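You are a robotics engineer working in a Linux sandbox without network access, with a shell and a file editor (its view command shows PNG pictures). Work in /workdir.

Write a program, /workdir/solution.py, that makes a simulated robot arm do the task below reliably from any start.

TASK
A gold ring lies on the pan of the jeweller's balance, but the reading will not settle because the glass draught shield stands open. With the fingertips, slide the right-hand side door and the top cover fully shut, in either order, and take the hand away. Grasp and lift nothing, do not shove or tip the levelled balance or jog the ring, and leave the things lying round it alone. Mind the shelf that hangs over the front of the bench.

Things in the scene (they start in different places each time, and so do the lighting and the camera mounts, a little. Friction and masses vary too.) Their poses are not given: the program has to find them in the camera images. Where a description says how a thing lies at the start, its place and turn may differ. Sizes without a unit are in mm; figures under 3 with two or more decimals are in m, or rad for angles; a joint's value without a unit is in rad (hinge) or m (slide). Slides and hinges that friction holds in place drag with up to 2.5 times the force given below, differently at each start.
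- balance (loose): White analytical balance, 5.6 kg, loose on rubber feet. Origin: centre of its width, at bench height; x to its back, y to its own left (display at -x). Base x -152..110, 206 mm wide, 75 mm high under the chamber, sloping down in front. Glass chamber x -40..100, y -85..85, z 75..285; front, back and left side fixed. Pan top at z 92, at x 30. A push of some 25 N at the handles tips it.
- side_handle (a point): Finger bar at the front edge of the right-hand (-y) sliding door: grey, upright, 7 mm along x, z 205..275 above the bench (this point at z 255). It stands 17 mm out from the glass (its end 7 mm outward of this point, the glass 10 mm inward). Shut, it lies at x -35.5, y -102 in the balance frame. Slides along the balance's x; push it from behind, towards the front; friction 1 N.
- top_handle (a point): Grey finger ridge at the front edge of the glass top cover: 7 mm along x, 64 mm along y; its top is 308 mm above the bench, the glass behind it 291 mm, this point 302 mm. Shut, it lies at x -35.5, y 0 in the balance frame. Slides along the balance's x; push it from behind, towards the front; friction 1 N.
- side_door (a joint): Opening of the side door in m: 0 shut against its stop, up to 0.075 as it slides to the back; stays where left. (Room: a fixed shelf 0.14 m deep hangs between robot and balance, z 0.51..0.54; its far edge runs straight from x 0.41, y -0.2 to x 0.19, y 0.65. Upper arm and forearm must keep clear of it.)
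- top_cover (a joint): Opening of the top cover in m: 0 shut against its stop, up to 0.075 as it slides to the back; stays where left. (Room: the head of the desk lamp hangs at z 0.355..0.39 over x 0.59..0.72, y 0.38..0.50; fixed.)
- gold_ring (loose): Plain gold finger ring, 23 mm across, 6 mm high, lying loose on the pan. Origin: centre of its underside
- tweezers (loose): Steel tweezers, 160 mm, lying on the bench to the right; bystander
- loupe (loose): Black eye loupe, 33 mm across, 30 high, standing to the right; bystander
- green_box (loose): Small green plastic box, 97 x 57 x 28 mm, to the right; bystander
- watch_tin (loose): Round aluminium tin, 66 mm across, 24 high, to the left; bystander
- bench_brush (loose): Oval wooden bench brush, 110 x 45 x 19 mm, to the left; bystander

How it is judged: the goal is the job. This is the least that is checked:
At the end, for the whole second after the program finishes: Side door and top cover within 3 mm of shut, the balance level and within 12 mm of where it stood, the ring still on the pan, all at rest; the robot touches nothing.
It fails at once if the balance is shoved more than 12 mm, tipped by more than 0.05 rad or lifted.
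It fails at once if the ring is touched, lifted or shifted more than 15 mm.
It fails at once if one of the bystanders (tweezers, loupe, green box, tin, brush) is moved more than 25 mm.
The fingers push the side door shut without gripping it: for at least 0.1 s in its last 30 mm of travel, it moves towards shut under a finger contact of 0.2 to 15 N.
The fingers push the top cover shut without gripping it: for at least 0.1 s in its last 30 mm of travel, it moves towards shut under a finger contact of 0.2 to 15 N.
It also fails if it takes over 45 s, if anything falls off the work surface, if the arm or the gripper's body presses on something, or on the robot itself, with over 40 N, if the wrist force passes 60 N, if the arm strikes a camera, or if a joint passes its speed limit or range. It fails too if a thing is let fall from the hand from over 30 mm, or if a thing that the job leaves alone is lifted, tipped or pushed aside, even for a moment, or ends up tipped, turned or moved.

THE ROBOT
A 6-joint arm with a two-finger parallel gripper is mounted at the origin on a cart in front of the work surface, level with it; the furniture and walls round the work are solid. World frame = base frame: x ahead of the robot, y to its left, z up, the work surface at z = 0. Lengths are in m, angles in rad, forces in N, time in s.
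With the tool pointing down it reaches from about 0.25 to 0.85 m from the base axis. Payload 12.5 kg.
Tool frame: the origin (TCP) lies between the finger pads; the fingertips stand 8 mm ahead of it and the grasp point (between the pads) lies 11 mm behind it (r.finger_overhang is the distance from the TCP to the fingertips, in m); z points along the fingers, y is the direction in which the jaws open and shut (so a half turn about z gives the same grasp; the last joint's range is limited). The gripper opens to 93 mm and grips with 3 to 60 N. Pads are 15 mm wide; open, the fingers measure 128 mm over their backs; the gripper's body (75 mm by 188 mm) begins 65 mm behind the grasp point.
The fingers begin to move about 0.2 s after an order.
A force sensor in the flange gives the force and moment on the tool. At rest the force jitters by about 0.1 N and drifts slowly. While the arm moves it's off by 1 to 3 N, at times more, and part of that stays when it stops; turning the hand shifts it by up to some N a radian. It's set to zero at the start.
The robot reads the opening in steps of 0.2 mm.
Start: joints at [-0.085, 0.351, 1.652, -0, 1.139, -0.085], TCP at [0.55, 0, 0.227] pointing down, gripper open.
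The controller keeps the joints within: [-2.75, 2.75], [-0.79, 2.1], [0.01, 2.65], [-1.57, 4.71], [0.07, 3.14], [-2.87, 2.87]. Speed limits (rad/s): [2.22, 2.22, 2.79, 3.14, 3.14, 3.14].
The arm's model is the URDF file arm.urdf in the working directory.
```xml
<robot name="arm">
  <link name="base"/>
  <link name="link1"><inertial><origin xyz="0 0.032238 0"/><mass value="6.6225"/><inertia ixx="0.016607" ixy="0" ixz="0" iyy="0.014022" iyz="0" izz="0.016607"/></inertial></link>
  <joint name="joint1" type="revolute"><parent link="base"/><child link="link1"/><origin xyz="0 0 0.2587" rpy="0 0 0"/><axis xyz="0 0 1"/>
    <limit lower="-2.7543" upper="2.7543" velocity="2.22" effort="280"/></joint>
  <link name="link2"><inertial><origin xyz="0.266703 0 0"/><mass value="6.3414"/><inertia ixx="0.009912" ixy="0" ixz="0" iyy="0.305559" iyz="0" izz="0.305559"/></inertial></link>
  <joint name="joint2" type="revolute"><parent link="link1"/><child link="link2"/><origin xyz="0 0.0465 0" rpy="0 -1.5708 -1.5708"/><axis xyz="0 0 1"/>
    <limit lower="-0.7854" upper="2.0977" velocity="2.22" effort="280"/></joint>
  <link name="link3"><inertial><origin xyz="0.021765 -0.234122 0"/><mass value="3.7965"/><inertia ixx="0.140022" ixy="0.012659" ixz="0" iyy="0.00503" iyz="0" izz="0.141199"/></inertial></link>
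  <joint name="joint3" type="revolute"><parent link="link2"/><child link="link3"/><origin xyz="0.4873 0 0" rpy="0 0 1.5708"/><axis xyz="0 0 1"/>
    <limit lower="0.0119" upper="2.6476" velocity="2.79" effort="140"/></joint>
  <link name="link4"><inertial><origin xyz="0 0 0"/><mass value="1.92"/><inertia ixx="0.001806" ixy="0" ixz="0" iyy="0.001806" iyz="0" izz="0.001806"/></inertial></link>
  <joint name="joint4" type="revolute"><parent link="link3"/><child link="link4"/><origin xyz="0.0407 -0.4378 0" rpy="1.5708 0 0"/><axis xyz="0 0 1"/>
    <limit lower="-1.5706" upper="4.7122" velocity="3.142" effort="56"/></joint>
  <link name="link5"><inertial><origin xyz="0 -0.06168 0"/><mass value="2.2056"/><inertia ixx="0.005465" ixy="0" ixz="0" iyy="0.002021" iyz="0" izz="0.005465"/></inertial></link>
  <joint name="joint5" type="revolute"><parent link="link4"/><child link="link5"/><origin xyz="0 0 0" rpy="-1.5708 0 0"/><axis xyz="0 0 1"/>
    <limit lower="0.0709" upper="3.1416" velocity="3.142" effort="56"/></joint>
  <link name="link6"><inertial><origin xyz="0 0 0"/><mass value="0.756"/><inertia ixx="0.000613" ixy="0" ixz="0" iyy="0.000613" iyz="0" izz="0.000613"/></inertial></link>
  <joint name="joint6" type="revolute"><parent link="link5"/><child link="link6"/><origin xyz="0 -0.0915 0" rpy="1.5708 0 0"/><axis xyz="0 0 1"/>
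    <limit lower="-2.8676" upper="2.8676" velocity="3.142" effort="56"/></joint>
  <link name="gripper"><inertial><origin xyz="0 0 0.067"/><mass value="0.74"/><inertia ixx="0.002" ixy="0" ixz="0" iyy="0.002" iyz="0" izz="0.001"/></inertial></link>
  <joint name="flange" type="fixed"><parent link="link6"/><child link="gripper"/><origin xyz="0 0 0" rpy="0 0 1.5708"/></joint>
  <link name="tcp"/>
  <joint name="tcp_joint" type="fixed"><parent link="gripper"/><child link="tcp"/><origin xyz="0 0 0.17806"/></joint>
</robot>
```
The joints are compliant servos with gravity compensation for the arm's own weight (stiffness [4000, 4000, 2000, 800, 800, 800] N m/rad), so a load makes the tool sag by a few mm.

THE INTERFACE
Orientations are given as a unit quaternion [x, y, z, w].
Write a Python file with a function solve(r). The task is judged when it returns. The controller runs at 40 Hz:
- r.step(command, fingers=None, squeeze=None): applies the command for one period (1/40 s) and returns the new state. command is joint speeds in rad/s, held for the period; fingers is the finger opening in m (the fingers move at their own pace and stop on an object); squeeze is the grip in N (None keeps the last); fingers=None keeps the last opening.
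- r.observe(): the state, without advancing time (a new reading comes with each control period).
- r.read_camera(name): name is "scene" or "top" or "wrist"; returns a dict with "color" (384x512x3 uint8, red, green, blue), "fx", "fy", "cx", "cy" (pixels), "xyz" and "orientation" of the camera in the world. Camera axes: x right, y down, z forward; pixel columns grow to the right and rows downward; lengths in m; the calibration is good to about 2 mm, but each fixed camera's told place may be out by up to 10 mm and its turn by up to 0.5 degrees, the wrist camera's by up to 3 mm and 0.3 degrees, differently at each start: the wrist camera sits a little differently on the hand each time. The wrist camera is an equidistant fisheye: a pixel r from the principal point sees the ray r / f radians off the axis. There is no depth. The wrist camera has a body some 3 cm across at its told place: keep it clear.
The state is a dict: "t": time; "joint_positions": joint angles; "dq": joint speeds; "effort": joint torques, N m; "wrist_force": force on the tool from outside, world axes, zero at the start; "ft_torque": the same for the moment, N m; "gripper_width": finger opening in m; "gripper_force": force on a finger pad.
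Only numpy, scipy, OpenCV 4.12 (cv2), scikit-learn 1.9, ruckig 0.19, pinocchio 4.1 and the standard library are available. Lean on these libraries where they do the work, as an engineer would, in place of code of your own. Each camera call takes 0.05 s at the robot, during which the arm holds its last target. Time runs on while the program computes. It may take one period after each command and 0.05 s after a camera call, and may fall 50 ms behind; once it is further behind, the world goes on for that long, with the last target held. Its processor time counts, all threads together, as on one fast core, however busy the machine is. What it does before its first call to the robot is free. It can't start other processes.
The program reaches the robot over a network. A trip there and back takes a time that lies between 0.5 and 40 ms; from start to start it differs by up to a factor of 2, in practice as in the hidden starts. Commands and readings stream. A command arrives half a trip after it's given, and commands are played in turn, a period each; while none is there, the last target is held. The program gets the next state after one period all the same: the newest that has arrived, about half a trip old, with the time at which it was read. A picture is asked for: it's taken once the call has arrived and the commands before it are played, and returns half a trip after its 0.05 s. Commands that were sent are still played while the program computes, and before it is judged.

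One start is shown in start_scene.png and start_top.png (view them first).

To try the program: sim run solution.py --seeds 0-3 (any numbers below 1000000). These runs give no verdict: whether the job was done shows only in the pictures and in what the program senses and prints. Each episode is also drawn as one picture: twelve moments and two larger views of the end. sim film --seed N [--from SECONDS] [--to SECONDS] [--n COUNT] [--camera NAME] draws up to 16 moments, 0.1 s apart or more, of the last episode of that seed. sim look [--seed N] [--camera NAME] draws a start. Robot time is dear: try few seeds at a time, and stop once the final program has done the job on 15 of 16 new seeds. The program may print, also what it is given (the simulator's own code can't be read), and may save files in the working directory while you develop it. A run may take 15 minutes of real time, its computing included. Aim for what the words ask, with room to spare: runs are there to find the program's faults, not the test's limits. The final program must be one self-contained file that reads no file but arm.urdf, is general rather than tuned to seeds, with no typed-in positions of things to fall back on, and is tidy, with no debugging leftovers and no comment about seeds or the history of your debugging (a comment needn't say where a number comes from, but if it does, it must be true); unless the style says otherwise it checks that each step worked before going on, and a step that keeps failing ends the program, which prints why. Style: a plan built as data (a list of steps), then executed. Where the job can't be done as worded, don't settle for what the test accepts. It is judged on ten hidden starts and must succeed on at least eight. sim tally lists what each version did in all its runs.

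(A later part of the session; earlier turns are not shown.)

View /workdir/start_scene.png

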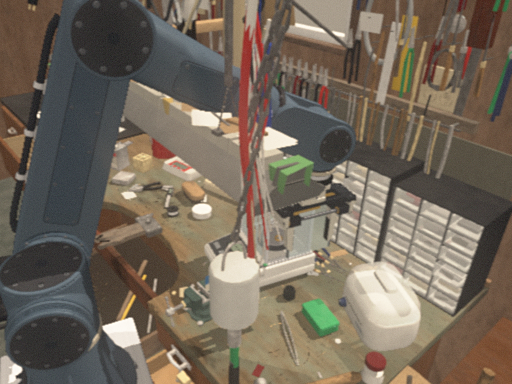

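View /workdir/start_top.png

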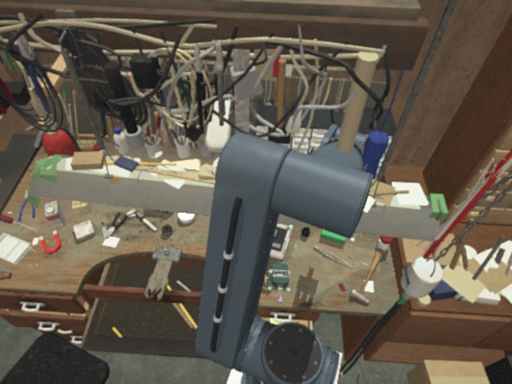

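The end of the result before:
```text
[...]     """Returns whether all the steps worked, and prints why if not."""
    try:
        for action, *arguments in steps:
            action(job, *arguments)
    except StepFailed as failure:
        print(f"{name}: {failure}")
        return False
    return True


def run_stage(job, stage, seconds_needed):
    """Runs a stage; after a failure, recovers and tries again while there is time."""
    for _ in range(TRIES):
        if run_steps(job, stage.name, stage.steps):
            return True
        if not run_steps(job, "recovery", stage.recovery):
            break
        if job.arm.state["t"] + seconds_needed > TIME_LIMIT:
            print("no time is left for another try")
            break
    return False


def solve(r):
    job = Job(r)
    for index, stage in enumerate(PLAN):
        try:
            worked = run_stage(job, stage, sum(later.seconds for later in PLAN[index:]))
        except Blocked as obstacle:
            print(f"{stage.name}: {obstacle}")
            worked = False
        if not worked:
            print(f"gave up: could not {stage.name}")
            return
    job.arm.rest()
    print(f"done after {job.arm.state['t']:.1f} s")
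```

```bash
cd /workdir; python3 - <<'E'
import pickle,glob,numpy as np
for f in sorted(glob.glob('dev/run_*.pkl')):
    log,_=pickle.load(open(f,'rb')); w=np.array([s['gripper_width'] for s in log]); g=np.array([s['gripper_force'] for s in log]); t=np.array([s['t'] for s in log])
    m=(t>10)&(t<15.5); print('width',w[m].min().round(4),w[m].max().round(4),'pad force max',g[m].max().round(2))
E
sim run solution.py --seeds 5000-5007 | grep -v "in 2 views\|printed\|drawn"
```

```text
width 0.093 0.093 pad force max 2.49
width 0.0004 0.0004 pad force max 2.54
width 0.0004 0.0004 pad force max 2.58
seed 5000: ran (28.38 s, 0.9 s of it while the program computed)
  peaks (forces smoothed over 0.04 s; joint_speed as a share of its limit): {'wrist_N': 7.44, 'joint_speed': 0.52}
    balance at x 0.5652, y 0.1881, yaw -0.173 (89% of its edges found in 3 views)
    side door: jaws at 0 mm, 23 mm of room
    side door shut: 6.2 N at +1.4 mm from the expected stop
    top cover: jaws at 0 mm, 35 mm of room
    top cover shut: 6.3 N at +1.1 mm from the expected stop
    done after 27.1 s
seed 5001: ran (28.45 s, 0.82 s of it while the program computed)
  peaks (forces smoothed over 0.04 s; joint_speed as a share of its limit): {'wrist_N': 7.52, 'joint_speed': 0.52}
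    balance at x 0.5278, y 0.2129, yaw 0.209 (87% of its edges found in 3 views)
    side door: jaws at 0 mm, 23 mm of room
    side door shut: 6.5 N at +1.0 mm from the expected stop
    top cover: jaws at 0 mm, 35 mm of room
    top cover shut: 5.8 N at +0.6 mm from the expected stop
    done after 27.1 s
seed 5002: ran (28.55 s, 0.67 s of it while the program computed)
  peaks (forces smoothed over 0.04 s; joint_speed as a share of its limit): {'wrist_N': 7.93, 'joint_speed': 0.52}
    balance at x 0.5477, y 0.2834, yaw 0.060 (93% of its edges found in 3 views)
    side door: jaws at 0 mm, 27 mm of room
    side door shut: 7.1 N at +1.0 mm from the expected stop
    top cover: jaws at 0 mm, 35 mm of room
    top cover shut: 7.1 N at +0.5 mm from the expected stop
    done after 27.2 s
seed 5003: ran (29.51 s, 1.02 s of it while the program computed)
  peaks (forces smoothed over 0.04 s; joint_speed as a share of its limit): {'wrist_N': 6.64, 'joint_speed': 0.52}
    balance at x 0.5748, y 0.2098, yaw 0.070 (90% of its edges found in 3 views)
    side door: jaws at 93 mm, 25 mm of room
    side door shut: 6.2 N at -0.1 mm from the expected stop
    top cover: jaws at 0 mm, 35 mm of room
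    top cover shut: 5.9 N at +0.9 mm from the expected stop
    done after 28.2 s
seed 5004: ran (28.86 s, 1.12 s of it while the program computed)
  peaks (forces smoothed over 0.04 s; joint_speed as a share of its limit): {'wrist_N': 7.91, 'joint_speed': 0.52}
    balance at x 0.5282, y 0.2569, yaw 0.173 (89% of its edges found in 3 views)
    side door: jaws at 0 mm, 27 mm of room
    side door shut: 7.0 N at +1.0 mm from the expected stop
    top cover: jaws at 0 mm, 35 mm of room
    top cover shut: 6.1 N at +0.5 mm from the expected stop
    done after 27.6 s
seed 5005: ran (29.2 s, 1.48 s of it while the program computed)
  peaks (forces smoothed over 0.04 s; joint_speed as a share of its limit): {'wrist_N': 8.22, 'joint_speed': 0.52}
    balance at x 0.5539, y 0.2672, yaw 0.144 (93% of its edges found in 3 views)
    side door: jaws at 0 mm, 22 mm of room
    side door shut: 6.6 N at +0.8 mm from the expected stop
    top cover: jaws at 0 mm, 35 mm of room
    top cover shut: 6.0 N at +0.8 mm from the expected stop
    done after 27.9 s
seed 5006: ran (29.94 s, 1.26 s of it while the program computed)
  peaks (forces smoothed over 0.04 s; joint_speed as a share of its limit): {'wrist_N': 8.87, 'joint_speed': 0.52}
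    balance at x 0.5804, y 0.2190, yaw 0.103 (93% of its edges found in 3 views)
    side door: jaws at 93 mm, 25 mm of room
    side door shut: 7.4 N at -0.2 mm from the expected stop
    top cover: jaws at 0 mm, 35 mm of room
    top cover shut: 7.0 N at +0.9 mm from the expected stop
    done after 28.6 s
seed 5007: ran (30.37 s, 1.74 s of it while the program computed)
  peaks (forces smoothed over 0.04 s; joint_speed as a share of its limit): {'wrist_N': 8.01, 'joint_speed': 0.52}
    balance at x 0.5497, y 0.1808, yaw 0.170 (85% of its edges found in 3 views)
    side door: jaws at 93 mm, 23 mm of room
    side door shut: 7.2 N at -0.5 mm from the expected stop
    top cover: jaws at 0 mm, 35 mm of room
    top cover shut: 6.7 N at +0.8 mm from the expected stop
    done after 29.1 s
8 run
```

```bash
cd /workdir; sim run solution.py --seeds 5008-5015 | grep -v "in 2 views\|printed\|drawn"; python3 - <<'E'
import cv2,glob,numpy as np
im=[]
for s in range(5000,5016):
    a=cv2.imread(glob.glob('/workdir/pics/film_*_%d.png'%s)[0])[675:,:600][90:280,220:430]
    a=cv2.resize(a,None,fx=2.4,fy=2.4,interpolation=cv2.INTER_CUBIC); cv2.putText(a,str(s),(5,20),0,.7,(0,255,255),2); im.append(a)
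cv2.imwrite('/workdir/dev/m.png',np.vstack([np.hstack(im[i:i+4]) for i in range(0,16,4)]))
E
sim tally
```

View /workdir/dev/m.png

```text
seed 5008: ran (28.91 s, 1.23 s of it while the program computed)
  peaks (forces smoothed over 0.04 s; joint_speed as a share of its limit): {'wrist_N': 5.87, 'joint_speed': 0.52}
    balance at x 0.5302, y 0.2424, yaw 0.288 (88% of its edges found in 3 views)
    side door: jaws at 0 mm, 22 mm of room
    side door shut: 5.5 N at +1.0 mm from the expected stop
    top cover: jaws at 0 mm, 35 mm of room
    top cover shut: 5.9 N at +0.6 mm from the expected stop
    done after 27.6 s
seed 5009: ran (28.82 s, 1.29 s of it while the program computed)
  peaks (forces smoothed over 0.04 s; joint_speed as a share of its limit): {'wrist_N': 6.61, 'joint_speed': 0.52}
    balance at x 0.5567, y 0.1914, yaw -0.132 (91% of its edges found in 3 views)
    side door: jaws at 0 mm, 25 mm of room
    side door shut: 5.7 N at +1.0 mm from the expected stop
    top cover: jaws at 0 mm, 35 mm of room
    top cover shut: 6.1 N at +0.9 mm from the expected stop
    done after 27.5 s
seed 5010: ran (29.08 s, 1.28 s of it while the program computed)
  peaks (forces smoothed over 0.04 s; joint_speed as a share of its limit): {'wrist_N': 7.48, 'joint_speed': 0.52}
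    balance at x 0.5706, y 0.2870, yaw 0.030 (91% of its edges found in 3 views)
    side door: jaws at 0 mm, 23 mm of room
    side door shut: 6.8 N at +1.0 mm from the expected stop
    top cover: jaws at 0 mm, 35 mm of room
    top cover shut: 6.2 N at +0.9 mm from the expected stop
    done after 27.8 s
seed 5011: ran (28.74 s, 1.13 s of it while the program computed)
  peaks (forces smoothed over 0.04 s; joint_speed as a share of its limit): {'wrist_N': 6.82, 'joint_speed': 0.52}
    balance at x 0.5447, y 0.2284, yaw 0.090 (91% of its edges found in 3 views)
    side door: jaws at 0 mm, 23 mm of room
    side door shut: 6.2 N at +1.1 mm from the expected stop
    top cover: jaws at 0 mm, 35 mm of room
    top cover shut: 6.5 N at +0.6 mm from the expected stop
    done after 27.4 s
seed 5012: ran (28.81 s, 0.78 s of it while the program computed)
  peaks (forces smoothed over 0.04 s; joint_speed as a share of its limit): {'wrist_N': 6.46, 'joint_speed': 0.52}
    balance at x 0.5152, y 0.3138, yaw 0.095 (83% of its edges found in 3 views)
    side door: jaws at 0 mm, 35 mm of room
    side door shut: 6.3 N at +0.9 mm from the expected stop
    top cover: jaws at 0 mm, 35 mm of room
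    top cover shut: 6.4 N at +0.6 mm from the expected stop
    done after 27.5 s
seed 5013: ran (28.91 s, 1.25 s of it while the program computed)
  peaks (forces smoothed over 0.04 s; joint_speed as a share of its limit): {'wrist_N': 7.64, 'joint_speed': 0.52}
    balance at x 0.5396, y 0.2714, yaw 0.034 (84% of its edges found in 3 views)
    side door: jaws at 0 mm, 30 mm of room
    side door shut: 5.6 N at +1.2 mm from the expected stop
    top cover: jaws at 0 mm, 35 mm of room
    top cover shut: 7.1 N at +0.7 mm from the expected stop
    done after 27.6 s
seed 5014: ran (29.06 s, 1.36 s of it while the program computed)
  peaks (forces smoothed over 0.04 s; joint_speed as a share of its limit): {'wrist_N': 8.11, 'joint_speed': 0.52}
    balance at x 0.5505, y 0.2360, yaw 0.062 (94% of its edges found in 3 views)
    side door: jaws at 0 mm, 23 mm of room
    side door shut: 6.7 N at +0.9 mm from the expected stop
    top cover: jaws at 0 mm, 35 mm of room
    top cover shut: 6.6 N at +0.5 mm from the expected stop
    done after 27.8 s
seed 5015: ran (28.97 s, 1.21 s of it while the program computed)
  peaks (forces smoothed over 0.04 s; joint_speed as a share of its limit): {'wrist_N': 6.88, 'joint_speed': 0.52}
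    balance at x 0.5464, y 0.2848, yaw 0.100 (93% of its edges found in 3 views)
    side door: jaws at 0 mm, 27 mm of room
    side door shut: 6.1 N at +1.3 mm from the expected stop
    top cover: jaws at 0 mm, 35 mm of room
    top cover shut: 6.3 N at +0.5 mm from the expected stop
    done after 27.7 s
8 run
version 1, dev/probe.py: 2 runs, on seeds 0-1; peak wrist force 0 N, highest fall 0 mm, largest shift of a thing to be left alone 0 mm
version 2, dev/explore.py: 1 runs, on seeds 0; peak wrist force 1 N, highest fall 0 mm, largest shift of a thing to be left alone 0 mm
version 3, dev/explore.py: 1 runs, on seeds 0; peak wrist force 1 N, highest fall 0 mm, largest shift of a thing to be left alone 0 mm
version 4, dev/explore.py: 4 runs, on seeds 2-5; peak wrist force 1 N, highest fall 0 mm, largest shift of a thing to be left alone 0 mm
version 5, dev/logged.py: 2 runs, on seeds 0,2; peak wrist force 7 N, highest fall 0 mm, largest shift of a thing to be left alone 0 mm
version 6, solution.py: 6 runs, on seeds 100-105; peak wrist force 8 N, highest fall 0 mm, largest shift of a thing to be left alone 0 mm
version 7, dev/logged.py: 4 runs, on seeds 220-221,236,240; peak wrist force 48 N, highest fall 0 mm, largest shift of a thing to be left alone 0 mm
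version 8, dev/logged.py: 3 runs, on seeds 221,236,242; peak wrist force 6 N, highest fall 0 mm, largest shift of a thing to be left alone 0 mm
version 9, dev/fault.py: 1 runs, on seeds 236; peak wrist force 8 N, highest fall 0 mm, largest shift of a thing to be left alone 0 mm
version 10, solution.py as it stands: 16 runs, on seeds 5000-5015; peak wrist force 9 N, highest fall 0 mm, largest shift of a thing to be left alone 0 mm
```

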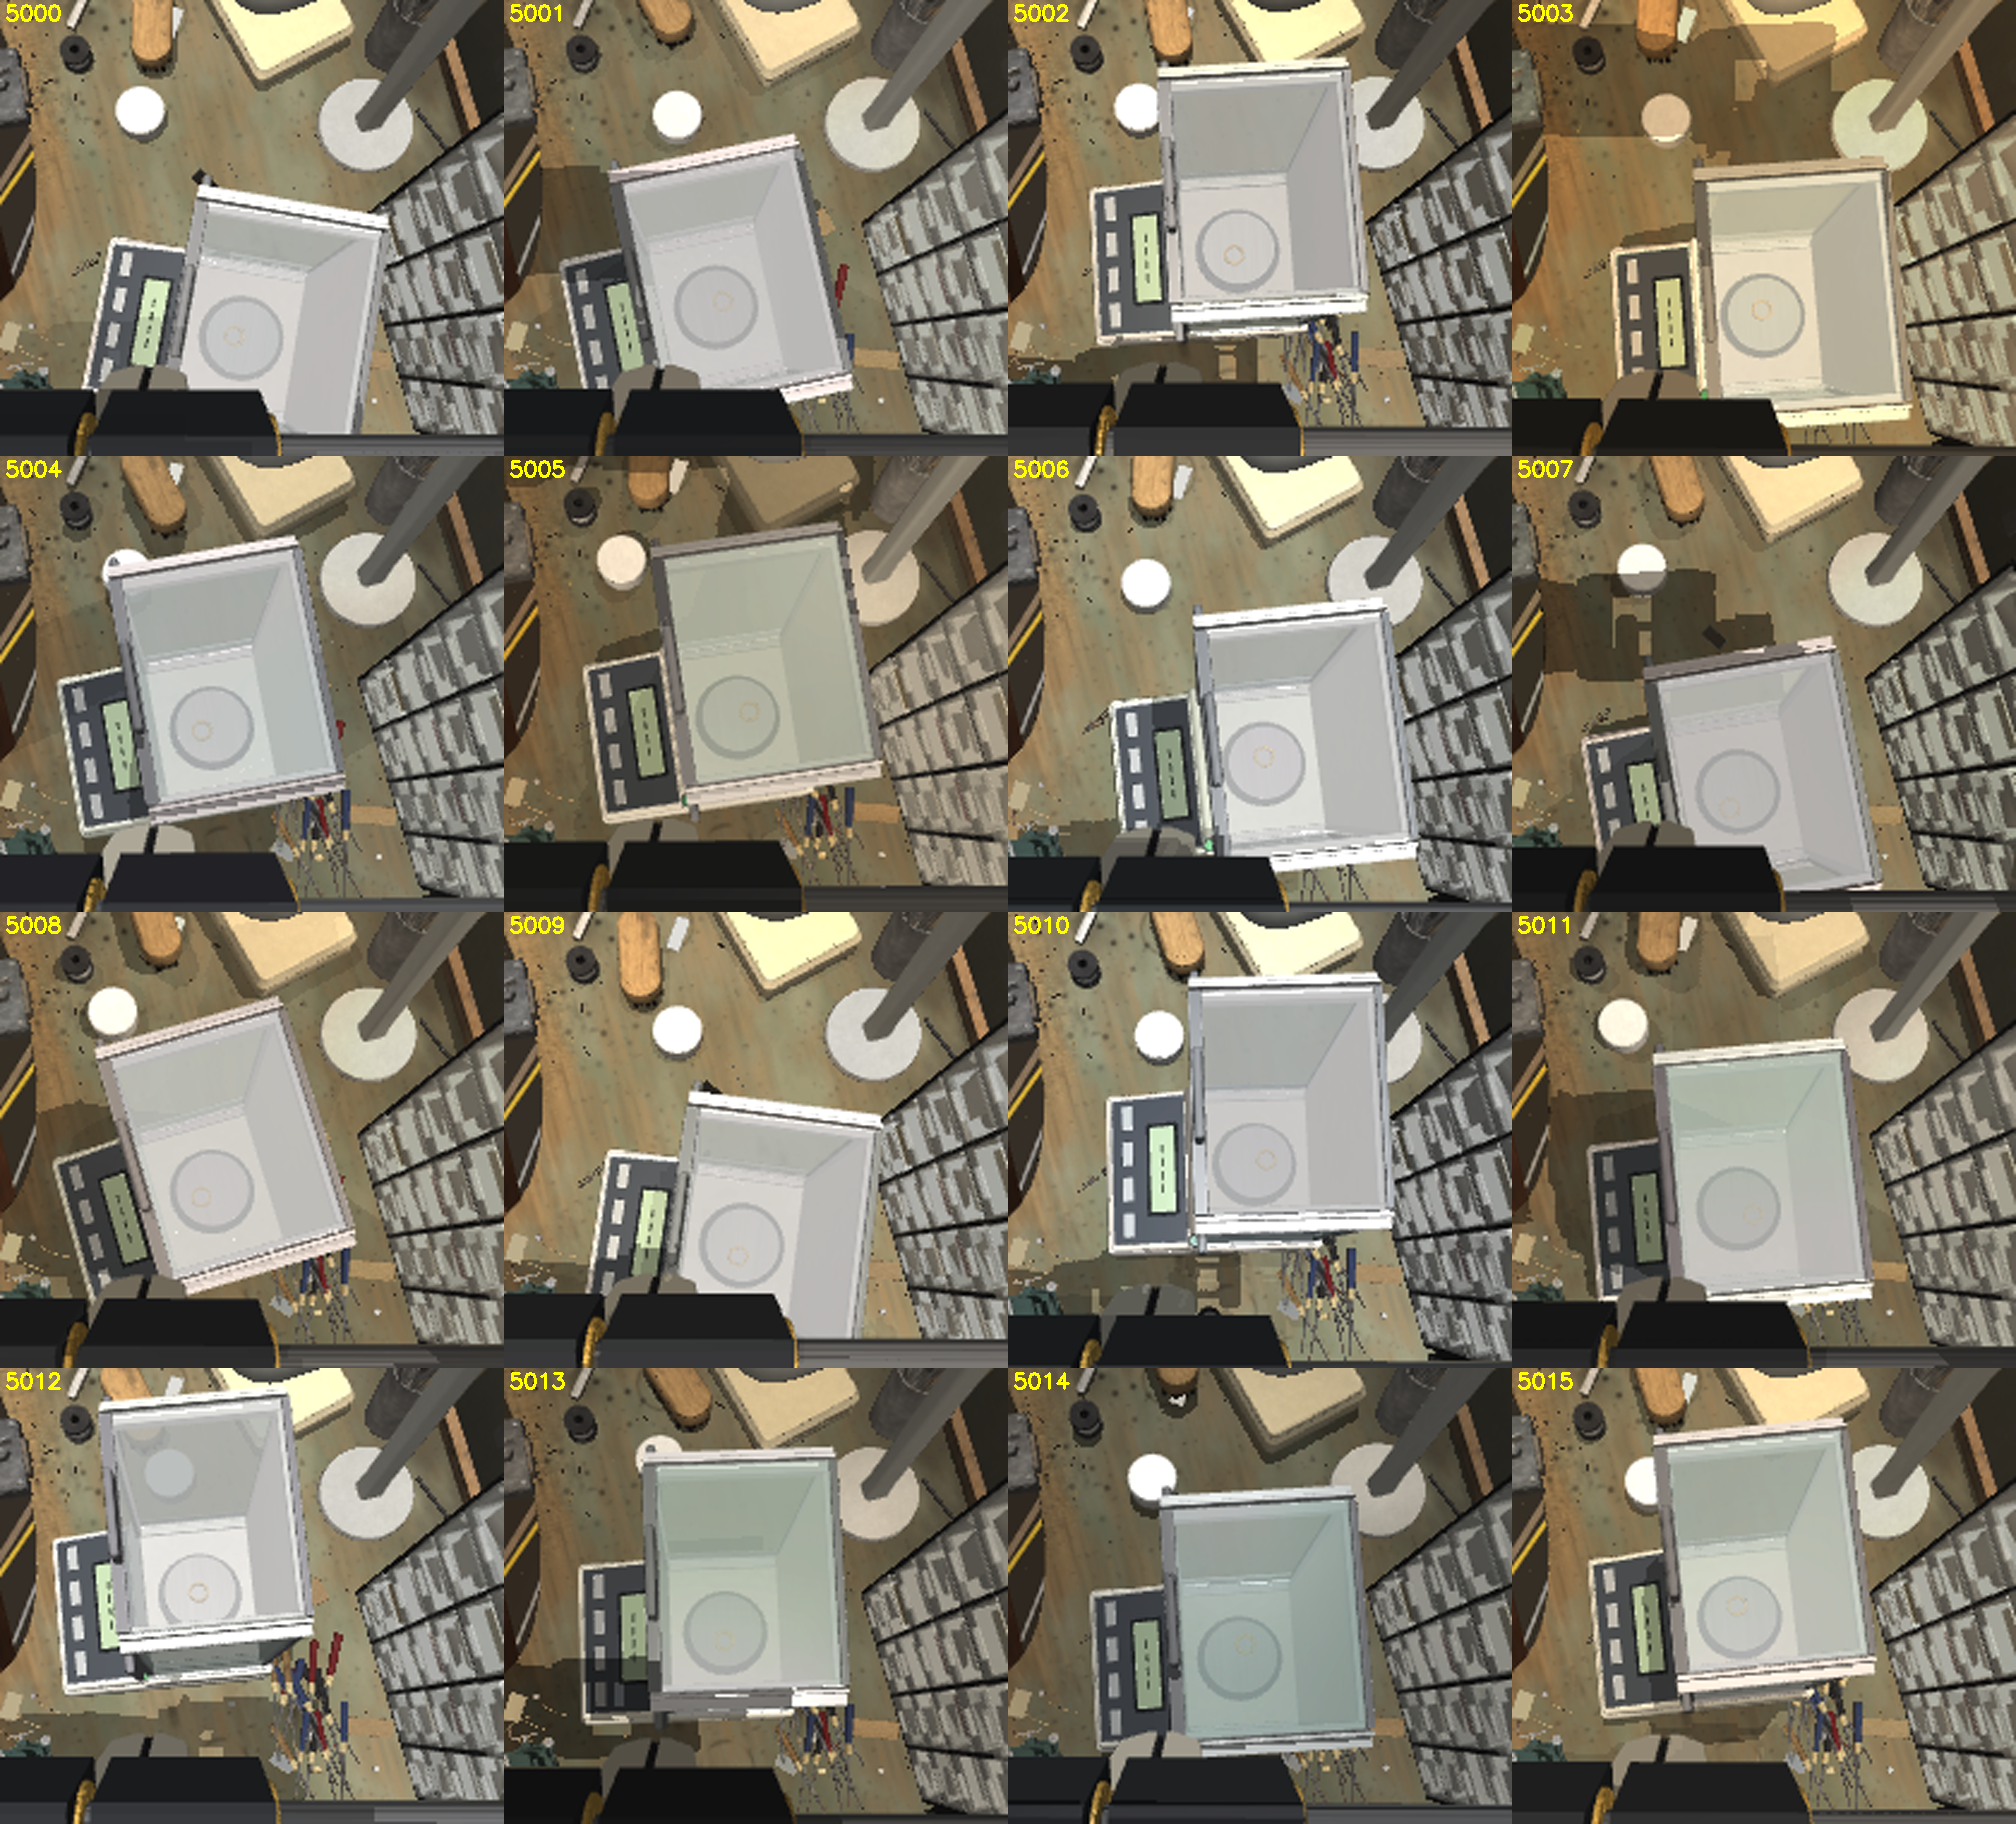

